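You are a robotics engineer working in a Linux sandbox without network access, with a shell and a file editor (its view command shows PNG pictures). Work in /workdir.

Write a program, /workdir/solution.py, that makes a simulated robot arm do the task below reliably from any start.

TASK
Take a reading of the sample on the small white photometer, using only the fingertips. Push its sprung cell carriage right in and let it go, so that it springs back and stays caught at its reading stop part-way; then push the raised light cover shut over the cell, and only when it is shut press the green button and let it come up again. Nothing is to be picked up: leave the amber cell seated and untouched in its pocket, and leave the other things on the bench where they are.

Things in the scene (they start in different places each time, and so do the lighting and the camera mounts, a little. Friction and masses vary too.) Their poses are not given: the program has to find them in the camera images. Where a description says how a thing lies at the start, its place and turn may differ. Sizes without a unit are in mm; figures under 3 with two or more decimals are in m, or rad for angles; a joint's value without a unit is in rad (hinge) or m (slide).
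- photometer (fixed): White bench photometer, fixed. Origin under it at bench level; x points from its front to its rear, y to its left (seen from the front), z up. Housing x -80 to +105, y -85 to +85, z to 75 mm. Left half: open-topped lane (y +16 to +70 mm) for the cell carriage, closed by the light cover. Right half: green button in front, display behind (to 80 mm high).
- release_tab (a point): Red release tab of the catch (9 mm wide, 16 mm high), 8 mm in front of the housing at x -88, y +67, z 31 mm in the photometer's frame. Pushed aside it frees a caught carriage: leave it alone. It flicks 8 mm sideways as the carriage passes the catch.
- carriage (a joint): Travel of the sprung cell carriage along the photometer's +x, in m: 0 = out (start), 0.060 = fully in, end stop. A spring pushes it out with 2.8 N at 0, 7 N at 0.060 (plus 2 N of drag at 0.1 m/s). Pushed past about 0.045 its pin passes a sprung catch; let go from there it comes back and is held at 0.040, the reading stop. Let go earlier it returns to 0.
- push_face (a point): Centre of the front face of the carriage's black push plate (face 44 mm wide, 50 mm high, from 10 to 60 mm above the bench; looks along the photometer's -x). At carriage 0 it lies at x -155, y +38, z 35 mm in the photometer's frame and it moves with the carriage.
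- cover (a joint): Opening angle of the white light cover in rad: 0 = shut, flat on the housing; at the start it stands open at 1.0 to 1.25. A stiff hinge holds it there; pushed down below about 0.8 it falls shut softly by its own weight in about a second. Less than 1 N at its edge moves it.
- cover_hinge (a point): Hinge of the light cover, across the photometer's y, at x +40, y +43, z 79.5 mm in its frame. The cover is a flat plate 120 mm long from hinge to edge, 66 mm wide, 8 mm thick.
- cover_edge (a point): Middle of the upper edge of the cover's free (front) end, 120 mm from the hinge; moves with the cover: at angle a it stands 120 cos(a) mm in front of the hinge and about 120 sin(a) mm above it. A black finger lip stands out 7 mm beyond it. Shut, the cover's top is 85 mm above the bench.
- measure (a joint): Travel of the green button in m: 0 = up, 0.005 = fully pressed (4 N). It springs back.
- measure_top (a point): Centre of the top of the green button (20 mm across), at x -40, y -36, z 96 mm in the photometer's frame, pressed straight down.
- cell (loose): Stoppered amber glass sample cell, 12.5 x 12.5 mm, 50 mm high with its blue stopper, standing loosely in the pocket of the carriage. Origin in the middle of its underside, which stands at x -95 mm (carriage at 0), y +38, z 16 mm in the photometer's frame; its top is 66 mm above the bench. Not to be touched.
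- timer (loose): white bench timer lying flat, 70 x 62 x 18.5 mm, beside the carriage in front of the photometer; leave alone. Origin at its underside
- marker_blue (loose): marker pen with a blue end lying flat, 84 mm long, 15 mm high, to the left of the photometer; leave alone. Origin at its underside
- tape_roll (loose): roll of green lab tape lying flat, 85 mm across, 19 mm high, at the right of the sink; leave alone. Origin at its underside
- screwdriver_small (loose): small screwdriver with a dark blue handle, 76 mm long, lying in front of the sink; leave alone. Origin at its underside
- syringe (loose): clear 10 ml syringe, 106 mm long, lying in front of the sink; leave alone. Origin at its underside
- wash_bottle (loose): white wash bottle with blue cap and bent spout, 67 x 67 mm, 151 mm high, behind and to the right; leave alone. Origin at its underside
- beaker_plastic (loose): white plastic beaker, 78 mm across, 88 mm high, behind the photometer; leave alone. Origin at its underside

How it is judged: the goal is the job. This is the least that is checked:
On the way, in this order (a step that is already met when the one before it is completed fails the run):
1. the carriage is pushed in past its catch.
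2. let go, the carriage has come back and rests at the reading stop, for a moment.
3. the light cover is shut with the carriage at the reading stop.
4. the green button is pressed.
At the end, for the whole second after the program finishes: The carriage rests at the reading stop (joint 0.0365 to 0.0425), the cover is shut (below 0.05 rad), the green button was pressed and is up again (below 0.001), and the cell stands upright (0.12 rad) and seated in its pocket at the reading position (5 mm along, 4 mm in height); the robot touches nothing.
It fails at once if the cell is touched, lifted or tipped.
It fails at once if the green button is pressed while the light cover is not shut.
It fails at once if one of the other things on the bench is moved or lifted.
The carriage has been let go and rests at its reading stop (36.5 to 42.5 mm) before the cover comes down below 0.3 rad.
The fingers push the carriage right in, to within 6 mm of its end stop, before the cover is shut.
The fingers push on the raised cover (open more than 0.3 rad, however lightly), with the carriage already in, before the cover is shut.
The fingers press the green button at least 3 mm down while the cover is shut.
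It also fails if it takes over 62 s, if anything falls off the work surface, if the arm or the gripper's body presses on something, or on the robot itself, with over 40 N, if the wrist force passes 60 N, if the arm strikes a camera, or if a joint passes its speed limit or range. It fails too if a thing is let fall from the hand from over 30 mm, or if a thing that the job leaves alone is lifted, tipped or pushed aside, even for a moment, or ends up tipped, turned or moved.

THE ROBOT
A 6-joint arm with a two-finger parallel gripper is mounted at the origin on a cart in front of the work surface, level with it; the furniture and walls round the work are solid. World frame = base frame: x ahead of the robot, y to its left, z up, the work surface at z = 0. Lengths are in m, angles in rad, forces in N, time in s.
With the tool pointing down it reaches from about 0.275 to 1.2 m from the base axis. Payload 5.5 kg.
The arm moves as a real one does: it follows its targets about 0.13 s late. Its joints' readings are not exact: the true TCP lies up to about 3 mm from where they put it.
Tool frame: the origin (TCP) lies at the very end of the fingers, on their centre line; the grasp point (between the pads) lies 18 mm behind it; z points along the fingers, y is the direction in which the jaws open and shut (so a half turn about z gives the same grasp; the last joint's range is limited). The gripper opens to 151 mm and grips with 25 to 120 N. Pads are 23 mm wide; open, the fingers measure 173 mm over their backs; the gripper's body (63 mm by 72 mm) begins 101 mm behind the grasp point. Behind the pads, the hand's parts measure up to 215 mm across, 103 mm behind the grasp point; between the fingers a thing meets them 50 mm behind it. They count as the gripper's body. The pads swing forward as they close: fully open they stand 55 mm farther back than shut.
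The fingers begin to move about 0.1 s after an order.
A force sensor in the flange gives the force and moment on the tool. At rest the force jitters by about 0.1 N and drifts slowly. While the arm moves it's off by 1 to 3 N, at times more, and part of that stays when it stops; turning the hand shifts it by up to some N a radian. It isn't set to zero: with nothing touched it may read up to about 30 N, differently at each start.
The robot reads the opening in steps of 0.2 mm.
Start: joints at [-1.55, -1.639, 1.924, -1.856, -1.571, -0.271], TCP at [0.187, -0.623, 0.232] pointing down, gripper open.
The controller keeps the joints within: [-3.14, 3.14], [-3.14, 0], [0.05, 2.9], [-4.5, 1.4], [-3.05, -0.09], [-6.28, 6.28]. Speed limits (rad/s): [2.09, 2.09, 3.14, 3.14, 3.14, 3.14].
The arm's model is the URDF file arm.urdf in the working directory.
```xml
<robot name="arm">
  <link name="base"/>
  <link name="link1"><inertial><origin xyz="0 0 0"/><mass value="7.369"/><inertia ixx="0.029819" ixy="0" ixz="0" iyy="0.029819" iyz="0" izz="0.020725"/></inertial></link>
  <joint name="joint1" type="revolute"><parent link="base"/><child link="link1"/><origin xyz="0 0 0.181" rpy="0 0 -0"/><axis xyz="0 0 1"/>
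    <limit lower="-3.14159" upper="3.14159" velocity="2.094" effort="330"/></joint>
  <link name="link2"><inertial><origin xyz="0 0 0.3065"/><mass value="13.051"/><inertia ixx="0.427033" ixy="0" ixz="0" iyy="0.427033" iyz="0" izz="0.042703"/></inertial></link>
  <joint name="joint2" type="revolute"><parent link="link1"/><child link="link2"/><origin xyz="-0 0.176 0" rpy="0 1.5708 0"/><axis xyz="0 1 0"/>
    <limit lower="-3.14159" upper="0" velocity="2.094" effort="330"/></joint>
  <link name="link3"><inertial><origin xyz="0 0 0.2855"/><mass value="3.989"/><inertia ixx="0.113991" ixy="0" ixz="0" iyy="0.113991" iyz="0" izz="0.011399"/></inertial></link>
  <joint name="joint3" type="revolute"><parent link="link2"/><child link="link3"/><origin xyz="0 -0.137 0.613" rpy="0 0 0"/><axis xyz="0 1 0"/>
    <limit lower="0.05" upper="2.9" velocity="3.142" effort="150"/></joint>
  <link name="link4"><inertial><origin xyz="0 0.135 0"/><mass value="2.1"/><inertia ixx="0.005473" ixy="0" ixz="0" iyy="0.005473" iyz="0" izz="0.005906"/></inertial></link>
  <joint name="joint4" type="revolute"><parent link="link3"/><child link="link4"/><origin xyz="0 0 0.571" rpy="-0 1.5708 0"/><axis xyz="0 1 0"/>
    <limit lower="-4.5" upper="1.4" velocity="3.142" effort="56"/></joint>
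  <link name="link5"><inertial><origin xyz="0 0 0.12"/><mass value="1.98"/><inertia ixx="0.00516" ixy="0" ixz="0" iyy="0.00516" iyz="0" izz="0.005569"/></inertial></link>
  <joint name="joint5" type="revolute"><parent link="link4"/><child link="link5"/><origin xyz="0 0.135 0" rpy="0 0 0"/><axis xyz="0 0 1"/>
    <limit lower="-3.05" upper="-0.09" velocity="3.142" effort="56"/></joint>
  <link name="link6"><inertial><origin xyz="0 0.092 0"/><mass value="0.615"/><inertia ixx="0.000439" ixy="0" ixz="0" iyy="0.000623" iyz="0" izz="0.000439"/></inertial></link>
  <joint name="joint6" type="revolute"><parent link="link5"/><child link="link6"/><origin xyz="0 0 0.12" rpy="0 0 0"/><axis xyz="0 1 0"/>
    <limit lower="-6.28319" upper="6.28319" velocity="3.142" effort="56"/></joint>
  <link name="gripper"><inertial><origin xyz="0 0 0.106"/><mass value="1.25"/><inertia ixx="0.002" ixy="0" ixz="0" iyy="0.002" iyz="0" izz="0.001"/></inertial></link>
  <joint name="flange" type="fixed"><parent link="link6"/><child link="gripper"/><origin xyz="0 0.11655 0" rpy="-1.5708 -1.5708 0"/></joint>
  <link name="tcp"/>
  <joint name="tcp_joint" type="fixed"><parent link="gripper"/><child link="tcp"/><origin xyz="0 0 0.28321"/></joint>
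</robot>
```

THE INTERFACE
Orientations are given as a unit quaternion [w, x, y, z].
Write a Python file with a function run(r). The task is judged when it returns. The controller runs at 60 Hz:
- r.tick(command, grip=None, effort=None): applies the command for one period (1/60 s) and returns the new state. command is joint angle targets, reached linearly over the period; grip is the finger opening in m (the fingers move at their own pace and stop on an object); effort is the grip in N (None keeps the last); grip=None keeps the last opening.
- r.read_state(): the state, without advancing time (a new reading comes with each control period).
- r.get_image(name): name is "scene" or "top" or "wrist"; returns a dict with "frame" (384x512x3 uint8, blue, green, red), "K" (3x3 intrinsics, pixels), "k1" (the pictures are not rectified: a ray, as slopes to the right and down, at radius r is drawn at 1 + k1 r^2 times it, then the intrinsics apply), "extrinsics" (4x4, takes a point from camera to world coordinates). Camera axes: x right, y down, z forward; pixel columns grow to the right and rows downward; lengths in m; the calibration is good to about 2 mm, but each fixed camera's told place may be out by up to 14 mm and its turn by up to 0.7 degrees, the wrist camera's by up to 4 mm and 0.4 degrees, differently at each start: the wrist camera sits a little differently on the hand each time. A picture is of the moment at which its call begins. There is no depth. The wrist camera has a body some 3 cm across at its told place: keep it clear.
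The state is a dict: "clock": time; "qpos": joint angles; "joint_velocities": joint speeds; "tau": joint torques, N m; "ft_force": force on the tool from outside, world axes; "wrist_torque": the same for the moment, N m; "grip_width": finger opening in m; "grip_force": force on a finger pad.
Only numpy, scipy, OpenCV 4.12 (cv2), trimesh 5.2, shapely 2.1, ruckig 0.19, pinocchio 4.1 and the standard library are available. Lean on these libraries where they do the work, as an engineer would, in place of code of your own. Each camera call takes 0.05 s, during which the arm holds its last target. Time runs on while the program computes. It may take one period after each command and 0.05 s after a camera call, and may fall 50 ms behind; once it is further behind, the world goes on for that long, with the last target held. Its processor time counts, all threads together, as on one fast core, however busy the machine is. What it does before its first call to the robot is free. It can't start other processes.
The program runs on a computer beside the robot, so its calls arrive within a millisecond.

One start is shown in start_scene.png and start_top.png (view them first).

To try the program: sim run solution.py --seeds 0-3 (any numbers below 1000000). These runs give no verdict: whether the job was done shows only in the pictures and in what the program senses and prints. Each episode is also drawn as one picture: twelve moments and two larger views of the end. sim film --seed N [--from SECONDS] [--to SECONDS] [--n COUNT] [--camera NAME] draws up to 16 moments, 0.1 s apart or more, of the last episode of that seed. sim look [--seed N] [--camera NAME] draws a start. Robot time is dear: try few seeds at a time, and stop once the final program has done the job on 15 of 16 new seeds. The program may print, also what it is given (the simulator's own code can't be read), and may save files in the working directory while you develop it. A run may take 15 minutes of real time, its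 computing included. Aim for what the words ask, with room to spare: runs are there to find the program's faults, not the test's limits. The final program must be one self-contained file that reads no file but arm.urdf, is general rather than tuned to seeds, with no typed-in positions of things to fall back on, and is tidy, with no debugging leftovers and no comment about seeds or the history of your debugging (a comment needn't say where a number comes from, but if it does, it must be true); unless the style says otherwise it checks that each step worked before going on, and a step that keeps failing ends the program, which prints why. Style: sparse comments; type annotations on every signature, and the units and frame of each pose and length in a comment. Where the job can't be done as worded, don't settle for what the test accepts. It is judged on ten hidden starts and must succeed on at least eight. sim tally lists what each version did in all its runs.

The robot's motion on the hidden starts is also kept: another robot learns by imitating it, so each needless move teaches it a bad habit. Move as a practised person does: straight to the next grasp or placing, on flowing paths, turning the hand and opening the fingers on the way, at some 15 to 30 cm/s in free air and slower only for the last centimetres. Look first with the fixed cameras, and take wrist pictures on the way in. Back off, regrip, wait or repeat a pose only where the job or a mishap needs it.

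View /workdir/start_scene.png

View /workdir/start_top.png

```bash
cd /workdir; ls -la; sim --help; cat arm.urdf | head -50; nproc
```

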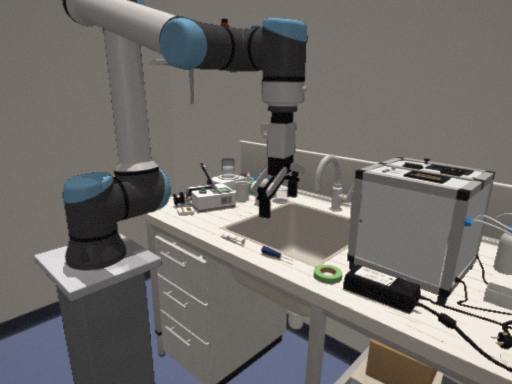

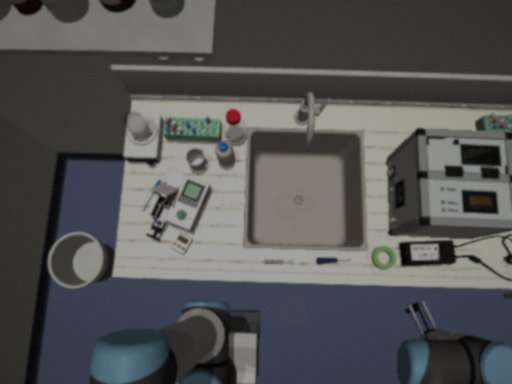

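```text
total 556
drwxr-xr-x  3 agent agent   4096 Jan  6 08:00 .
drwxr-xr-x 23 root  root    4096 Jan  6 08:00 ..
-rw-r--r--  1 agent agent   2863 Jan  1  1970 arm.urdf
drwxr-xr-x  2 agent agent   4096 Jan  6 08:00 pics
-rw-r--r--  1 agent agent 310671 Jan  1  1970 start_scene.png
-rw-r--r--  1 agent agent 240177 Jan  1  1970 start_top.png
usage: sim [-h] {run,look,film,tally} ...

positional arguments:
  {run,look,film,tally}

options:
  -h, --help            show this help message and exit
<robot name="arm">
  <link name="base"/>
  <link name="link1"><inertial><origin xyz="0 0 0"/><mass value="7.369"/><inertia ixx="0.029819" ixy="0" ixz="0" iyy="0.029819" iyz="0" izz="0.020725"/></inertial></link>
  <joint name="joint1" type="revolute"><parent link="base"/><child link="link1"/><origin xyz="0 0 0.181" rpy="0 0 -0"/><axis xyz="0 0 1"/>
    <limit lower="-3.14159" upper="3.14159" velocity="2.094" effort="330"/></joint>
  <link name="link2"><inertial><origin xyz="0 0 0.3065"/><mass value="13.051"/><inertia ixx="0.427033" ixy="0" ixz="0" iyy="0.427033" iyz="0" izz="0.042703"/></inertial></link>
  <joint name="joint2" type="revolute"><parent link="link1"/><child link="link2"/><origin xyz="-0 0.176 0" rpy="0 1.5708 0"/><axis xyz="0 1 0"/>
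    <limit lower="-3.14159" upper="0" velocity="2.094" effort="330"/></joint>
  <link name="link3"><inertial><origin xyz="0 0 0.2855"/><mass value="3.989"/><inertia ixx="0.113991" ixy="0" ixz="0" iyy="0.113991" iyz="0" izz="0.011399"/></inertial></link>
  <joint name="joint3" type="revolute"><parent link="link2"/><child link="link3"/><origin xyz="0 -0.137 0.613" rpy="0 0 0"/><axis xyz="0 1 0"/>
    <limit lower="0.05" upper="2.9" velocity="3.142" effort="150"/></joint>
  <link name="link4"><inertial><origin xyz="0 0.135 0"/><mass value="2.1"/><inertia ixx="0.005473" ixy="0" ixz="0" iyy="0.005473" iyz="0" izz="0.005906"/></inertial></link>
  <joint name="joint4" type="revolute"><parent link="link3"/><child link="link4"/><origin xyz="0 0 0.571" rpy="-0 1.5708 0"/><axis xyz="0 1 0"/>
    <limit lower="-4.5" upper="1.4" velocity="3.142" effort="56"/></joint>
  <link name="link5"><inertial><origin xyz="0 0 0.12"/><mass value="1.98"/><inertia ixx="0.00516" ixy="0" ixz="0" iyy="0.00516" iyz="0" izz="0.005569"/></inertial></link>
  <joint name="joint5" type="revolute"><parent link="link4"/><child link="link5"/><origin xyz="0 0.135 0" rpy="0 0 0"/><axis xyz="0 0 1"/>
    <limit lower="-3.05" upper="-0.09" velocity="3.142" effort="56"/></joint>
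  <link name="link6"><inertial><origin xyz="0 0.092 0"/><mass value="0.615"/><inertia ixx="0.000439" ixy="0" ixz="0" iyy="0.000623" iyz="0" izz="0.000439"/></inertial></link>
  <joint name="joint6" type="revolute"><parent link="link5"/><child link="link6"/><origin xyz="0 0 0.12" rpy="0 0 0"/><axis xyz="0 1 0"/>
    <limit lower="-6.28319" upper="6.28319" velocity="3.142" effort="56"/></joint>
  <link name="gripper"><inertial><origin xyz="0 0 0.106"/><mass value="1.25"/><inertia ixx="0.002" ixy="0" ixz="0" iyy="0.002" iyz="0" izz="0.001"/></inertial></link>
  <joint name="flange" type="fixed"><parent link="link6"/><child link="gripper"/><origin xyz="0 0.11655 0" rpy="-1.5708 -1.5708 0"/></joint>
  <link name="tcp"/>
  <joint name="tcp_joint" type="fixed"><parent link="gripper"/><child link="tcp"/><origin xyz="0 0 0.28321"/></joint>
</robot>4
```

```bash
cd /workdir; for c in run look film tally; do sim $c --help; done; ls pics; python3 -c "import cv2,scipy,matplotlib" ; which python python3
```

```bash
cd /workdir; python3 -c "
import cv2
a=cv2.imread('start_top.png');print(a.shape)
b=cv2.imread('start_scene.png')
cv2.imwrite('/tmp/a.png',np.hstack([cv2.resize(a[150:270,120:240],None,fx=6,fy=6,interpolation=cv2.INTER_CUBIC),cv2.resize(b[130:250,150:270],None,fx=6,fy=6,interpolation=cv2.INTER_CUBIC)])) if (np:=__import__('numpy')) else 0
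"
```

View /tmp/a.png

```text
usage: sim run [-h] [--seeds SEEDS] [--film] program

positional arguments:
  program

options:
  -h, --help     show this help message and exit
  --seeds SEEDS
  --film
usage: sim look [-h] [--seed SEED] [--camera CAMERA]

options:
  -h, --help       show this help message and exit
  --seed SEED
  --camera CAMERA
usage: sim film [-h] [--seed SEED] [--from START] [--to STOP] [--n N]
                [--camera CAMERA]

options:
  -h, --help       show this help message and exit
  --seed SEED
  --from START
  --to STOP
  --n N
  --camera CAMERA
usage: sim tally [-h] [program]

positional arguments:
  program

options:
  -h, --help  show this help message and exit
/bin/python
/bin/python3
Traceback (most recent call last):
  File "<string>", line 1, in <module>
    import cv2,scipy,matplotlib
ModuleNotFoundError: No module named 'matplotlib'
```

```text
(384, 512, 3)
```

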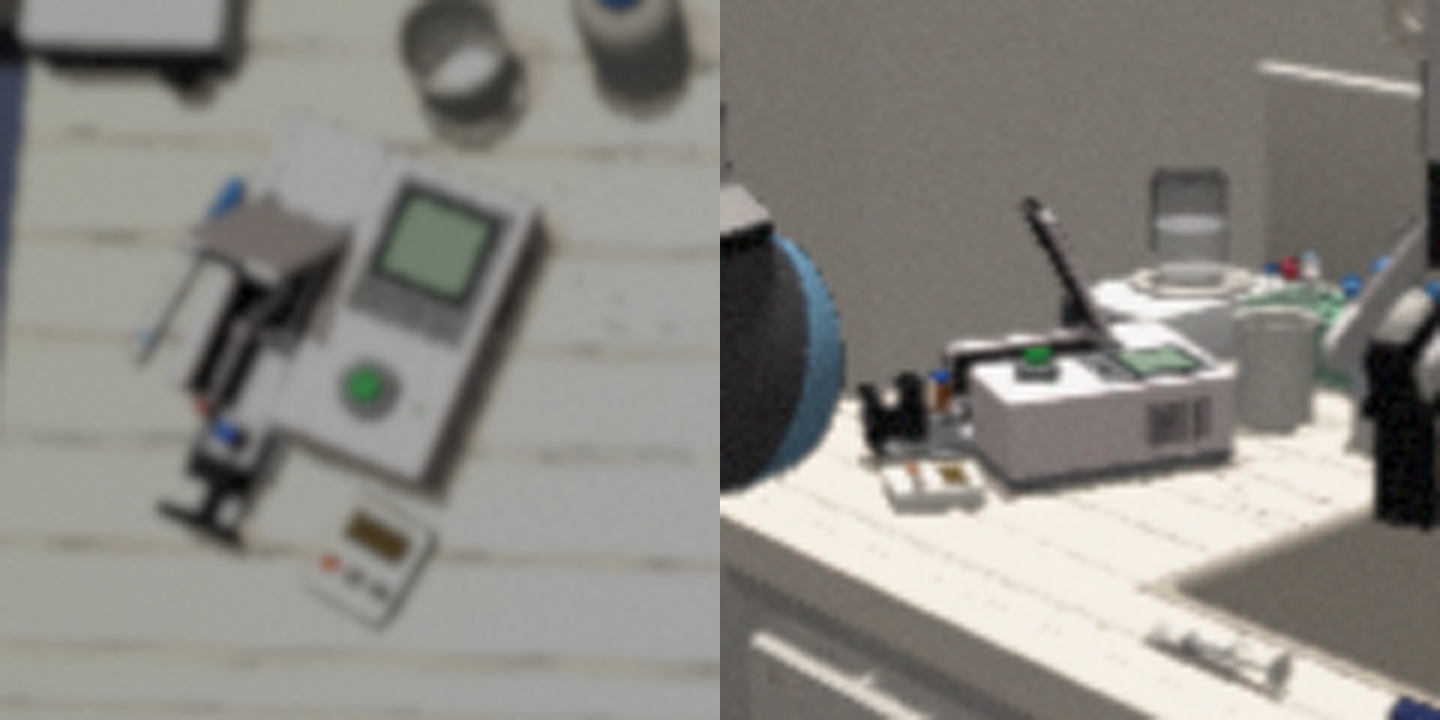

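```bash
cd /workdir; for s in 1 2; do sim look --seed $s; done; sim look --seed 1 --camera wrist; sim look --seed 1 --camera top; ls -la pics
mkdir -p dev data; cat > dev/probe.py <<'E'
import numpy as np, pickle, time
def run(r):
    np.set_printoptions(precision=4,suppress=True)
    s=r.read_state(); print(s)
    d={'s':s}
    for n in ('top','scene','wrist'):
        im=r.get_image(n); d[n]=im
        print(n,{k:v for k,v in im.items() if k!='frame'})
    pickle.dump(d,open('data/probe_%d.pkl'%time.time_ns(),'wb'))
E
sim run dev/probe.py --seeds 0-1; ls data
```

```text
picture: /workdir/pics/look_1.png
picture: /workdir/pics/look_2.png
picture: /workdir/pics/look_3.png
picture: /workdir/pics/look_4.png
total 1044
drwxr-xr-x 2 agent agent   4096 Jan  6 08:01 .
drwxr-xr-x 3 agent agent   4096 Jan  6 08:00 ..
-rw-r--r-- 1 agent agent 303458 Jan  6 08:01 look_1.png
-rw-r--r-- 1 agent agent 304381 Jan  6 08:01 look_2.png
-rw-r--r-- 1 agent agent 211801 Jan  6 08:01 look_3.png
-rw-r--r-- 1 agent agent 233427 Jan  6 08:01 look_4.png
seed 0: ran (1.45 s)
  peaks (forces smoothed over 0.04 s; joint_speed as a share of its limit): {'wrist_N': 0.05, 'joint_speed': 0.0}
  printed:
    {'clock': 0.0, 'qpos': array([-1.55  , -1.6387,  1.9242, -1.8563, -1.5708, -0.271 ]), 'joint_velocities': array([ 0.0006, -0.0007, -0.0016, -0.001 , -0.0014,  0.0003]), 'tau': array([  0.0146, -40.2393, -47.1695,  -4.5395,   0.009 ,   0.0071]), 'ft_force': array([ 2.4311,  4.1312, -6.8853]), 'wrist_torque': array([ 0.1401, -0.0159,  0.0405]), 'grip_force': 0.0, 'grip_width': 0.150822}
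    top {'K': array([[382.2305,   0.    , 253.5039],
           [  0.    , 382.2305, 194.8356],
           [  0.    ,   0.    ,   1.    ]]), 'k1': -0.022885799784278106, 'extrinsics': array([[-0.0101, -0.9788,  0.2047,  0.3589],
           [-0.9999,  0.0098, -0.0025, -0.1131],
           [ 0.0004, -0.2047, -0.9788,  1.423 ],
           [ 0.    ,  0.    ,  0.    ,  1.    ]])}
    scene {'K': array([[358.99  ,   0.    , 253.1277],
           [  0.    , 358.99  , 187.4188],
           [  0.    ,   0.    ,   1.    ]]), 'k1': -0.05012393143542885, 'extrinsics': array([[ 0.6735, -0.2308,  0.7023, -0.448 ],
           [-0.7383, -0.1622,  0.6547, -1.1317],
           [-0.0372, -0.9594, -0.2796,  0.5571],
           [ 0.    ,  0.    ,  0.    ,  1.    ]])}
    wrist {'K': array([[344.6644,   0.    , 260.3091],
           [  0.    , 344.6644, 192.6486],
           [  0.    ,   0.    ,   1.    ]]), 'k1': -0.03513957910868145, 'extrinsics': array([[-0.9578, -0.273 , -0.0898,  0.2209],
           [-0.2874,  0.9106,  0.2972, -0.6992],
           [ 0.0006,  0.3104, -0.9506,  0.4538],
           [ 0.    ,  0.    ,  0.    ,  1.    ]])}
seed 1: ran (1.45 s)
  peaks (forces smoothed over 0.04 s; joint_speed as a share of its limit): {'wrist_N': 0.05, 'joint_speed': 0.0}
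  printed:
    {'clock': 0.0, 'qpos': array([-1.55  , -1.6387,  1.9242, -1.8563, -1.5708, -0.271 ]), 'joint_velocities': array([-0.0005,  0.0001, -0.0013, -0.0004,  0.0019,  0.0018]), 'tau': array([  0.0185, -40.263 , -47.1606,  -4.5369,   0.0289,   0.0167]), 'ft_force': array([ 0.4657, -4.3244, -1.7859]), 'wrist_torque': array([0.0124, 0.0007, 0.01  ]), 'grip_force': 0.0, 'grip_width': 0.150822}
    top {'K': array([[382.2305,   0.    , 253.5039],
           [  0.    , 382.2305, 194.8356],
           [  0.    ,   0.    ,   1.    ]]), 'k1': -0.022885799784278106, 'extrinsics': array([[-0.0187, -0.9832,  0.1814,  0.3488],
           [-0.9998,  0.0188, -0.0014, -0.1208],
           [-0.002 , -0.1814, -0.9834,  1.4122],
           [ 0.    ,  0.    ,  0.    ,  1.    ]])}
    scene {'K': array([[358.99  ,   0.    , 253.1277],
           [  0.    , 358.99  , 187.4188],
           [  0.    ,   0.    ,   1.    ]]), 'k1': -0.05012393143542885, 'extrinsics': array([[ 0.6806, -0.2075,  0.7027, -0.4284],
           [-0.7327, -0.1859,  0.6547, -1.1109],
           [-0.0052, -0.9604, -0.2786,  0.5521],
           [ 0.    ,  0.    ,  0.    ,  1.    ]])}
    wrist {'K': array([[344.6644,   0.    , 260.3091],
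           [  0.    , 344.6644, 192.6486],
           [  0.    ,   0.    ,   1.    ]]), 'k1': -0.03513957910868145, 'extrinsics': array([[-0.9578, -0.273 , -0.0898,  0.2209],
           [-0.2874,  0.9106,  0.2972, -0.6992],
           [ 0.0006,  0.3104, -0.9506,  0.4538],
           [ 0.    ,  0.    ,  0.    ,  1.    ]])}
2 run
probe_1799222500923795234.pkl
probe_1799222502170647107.pkl
```

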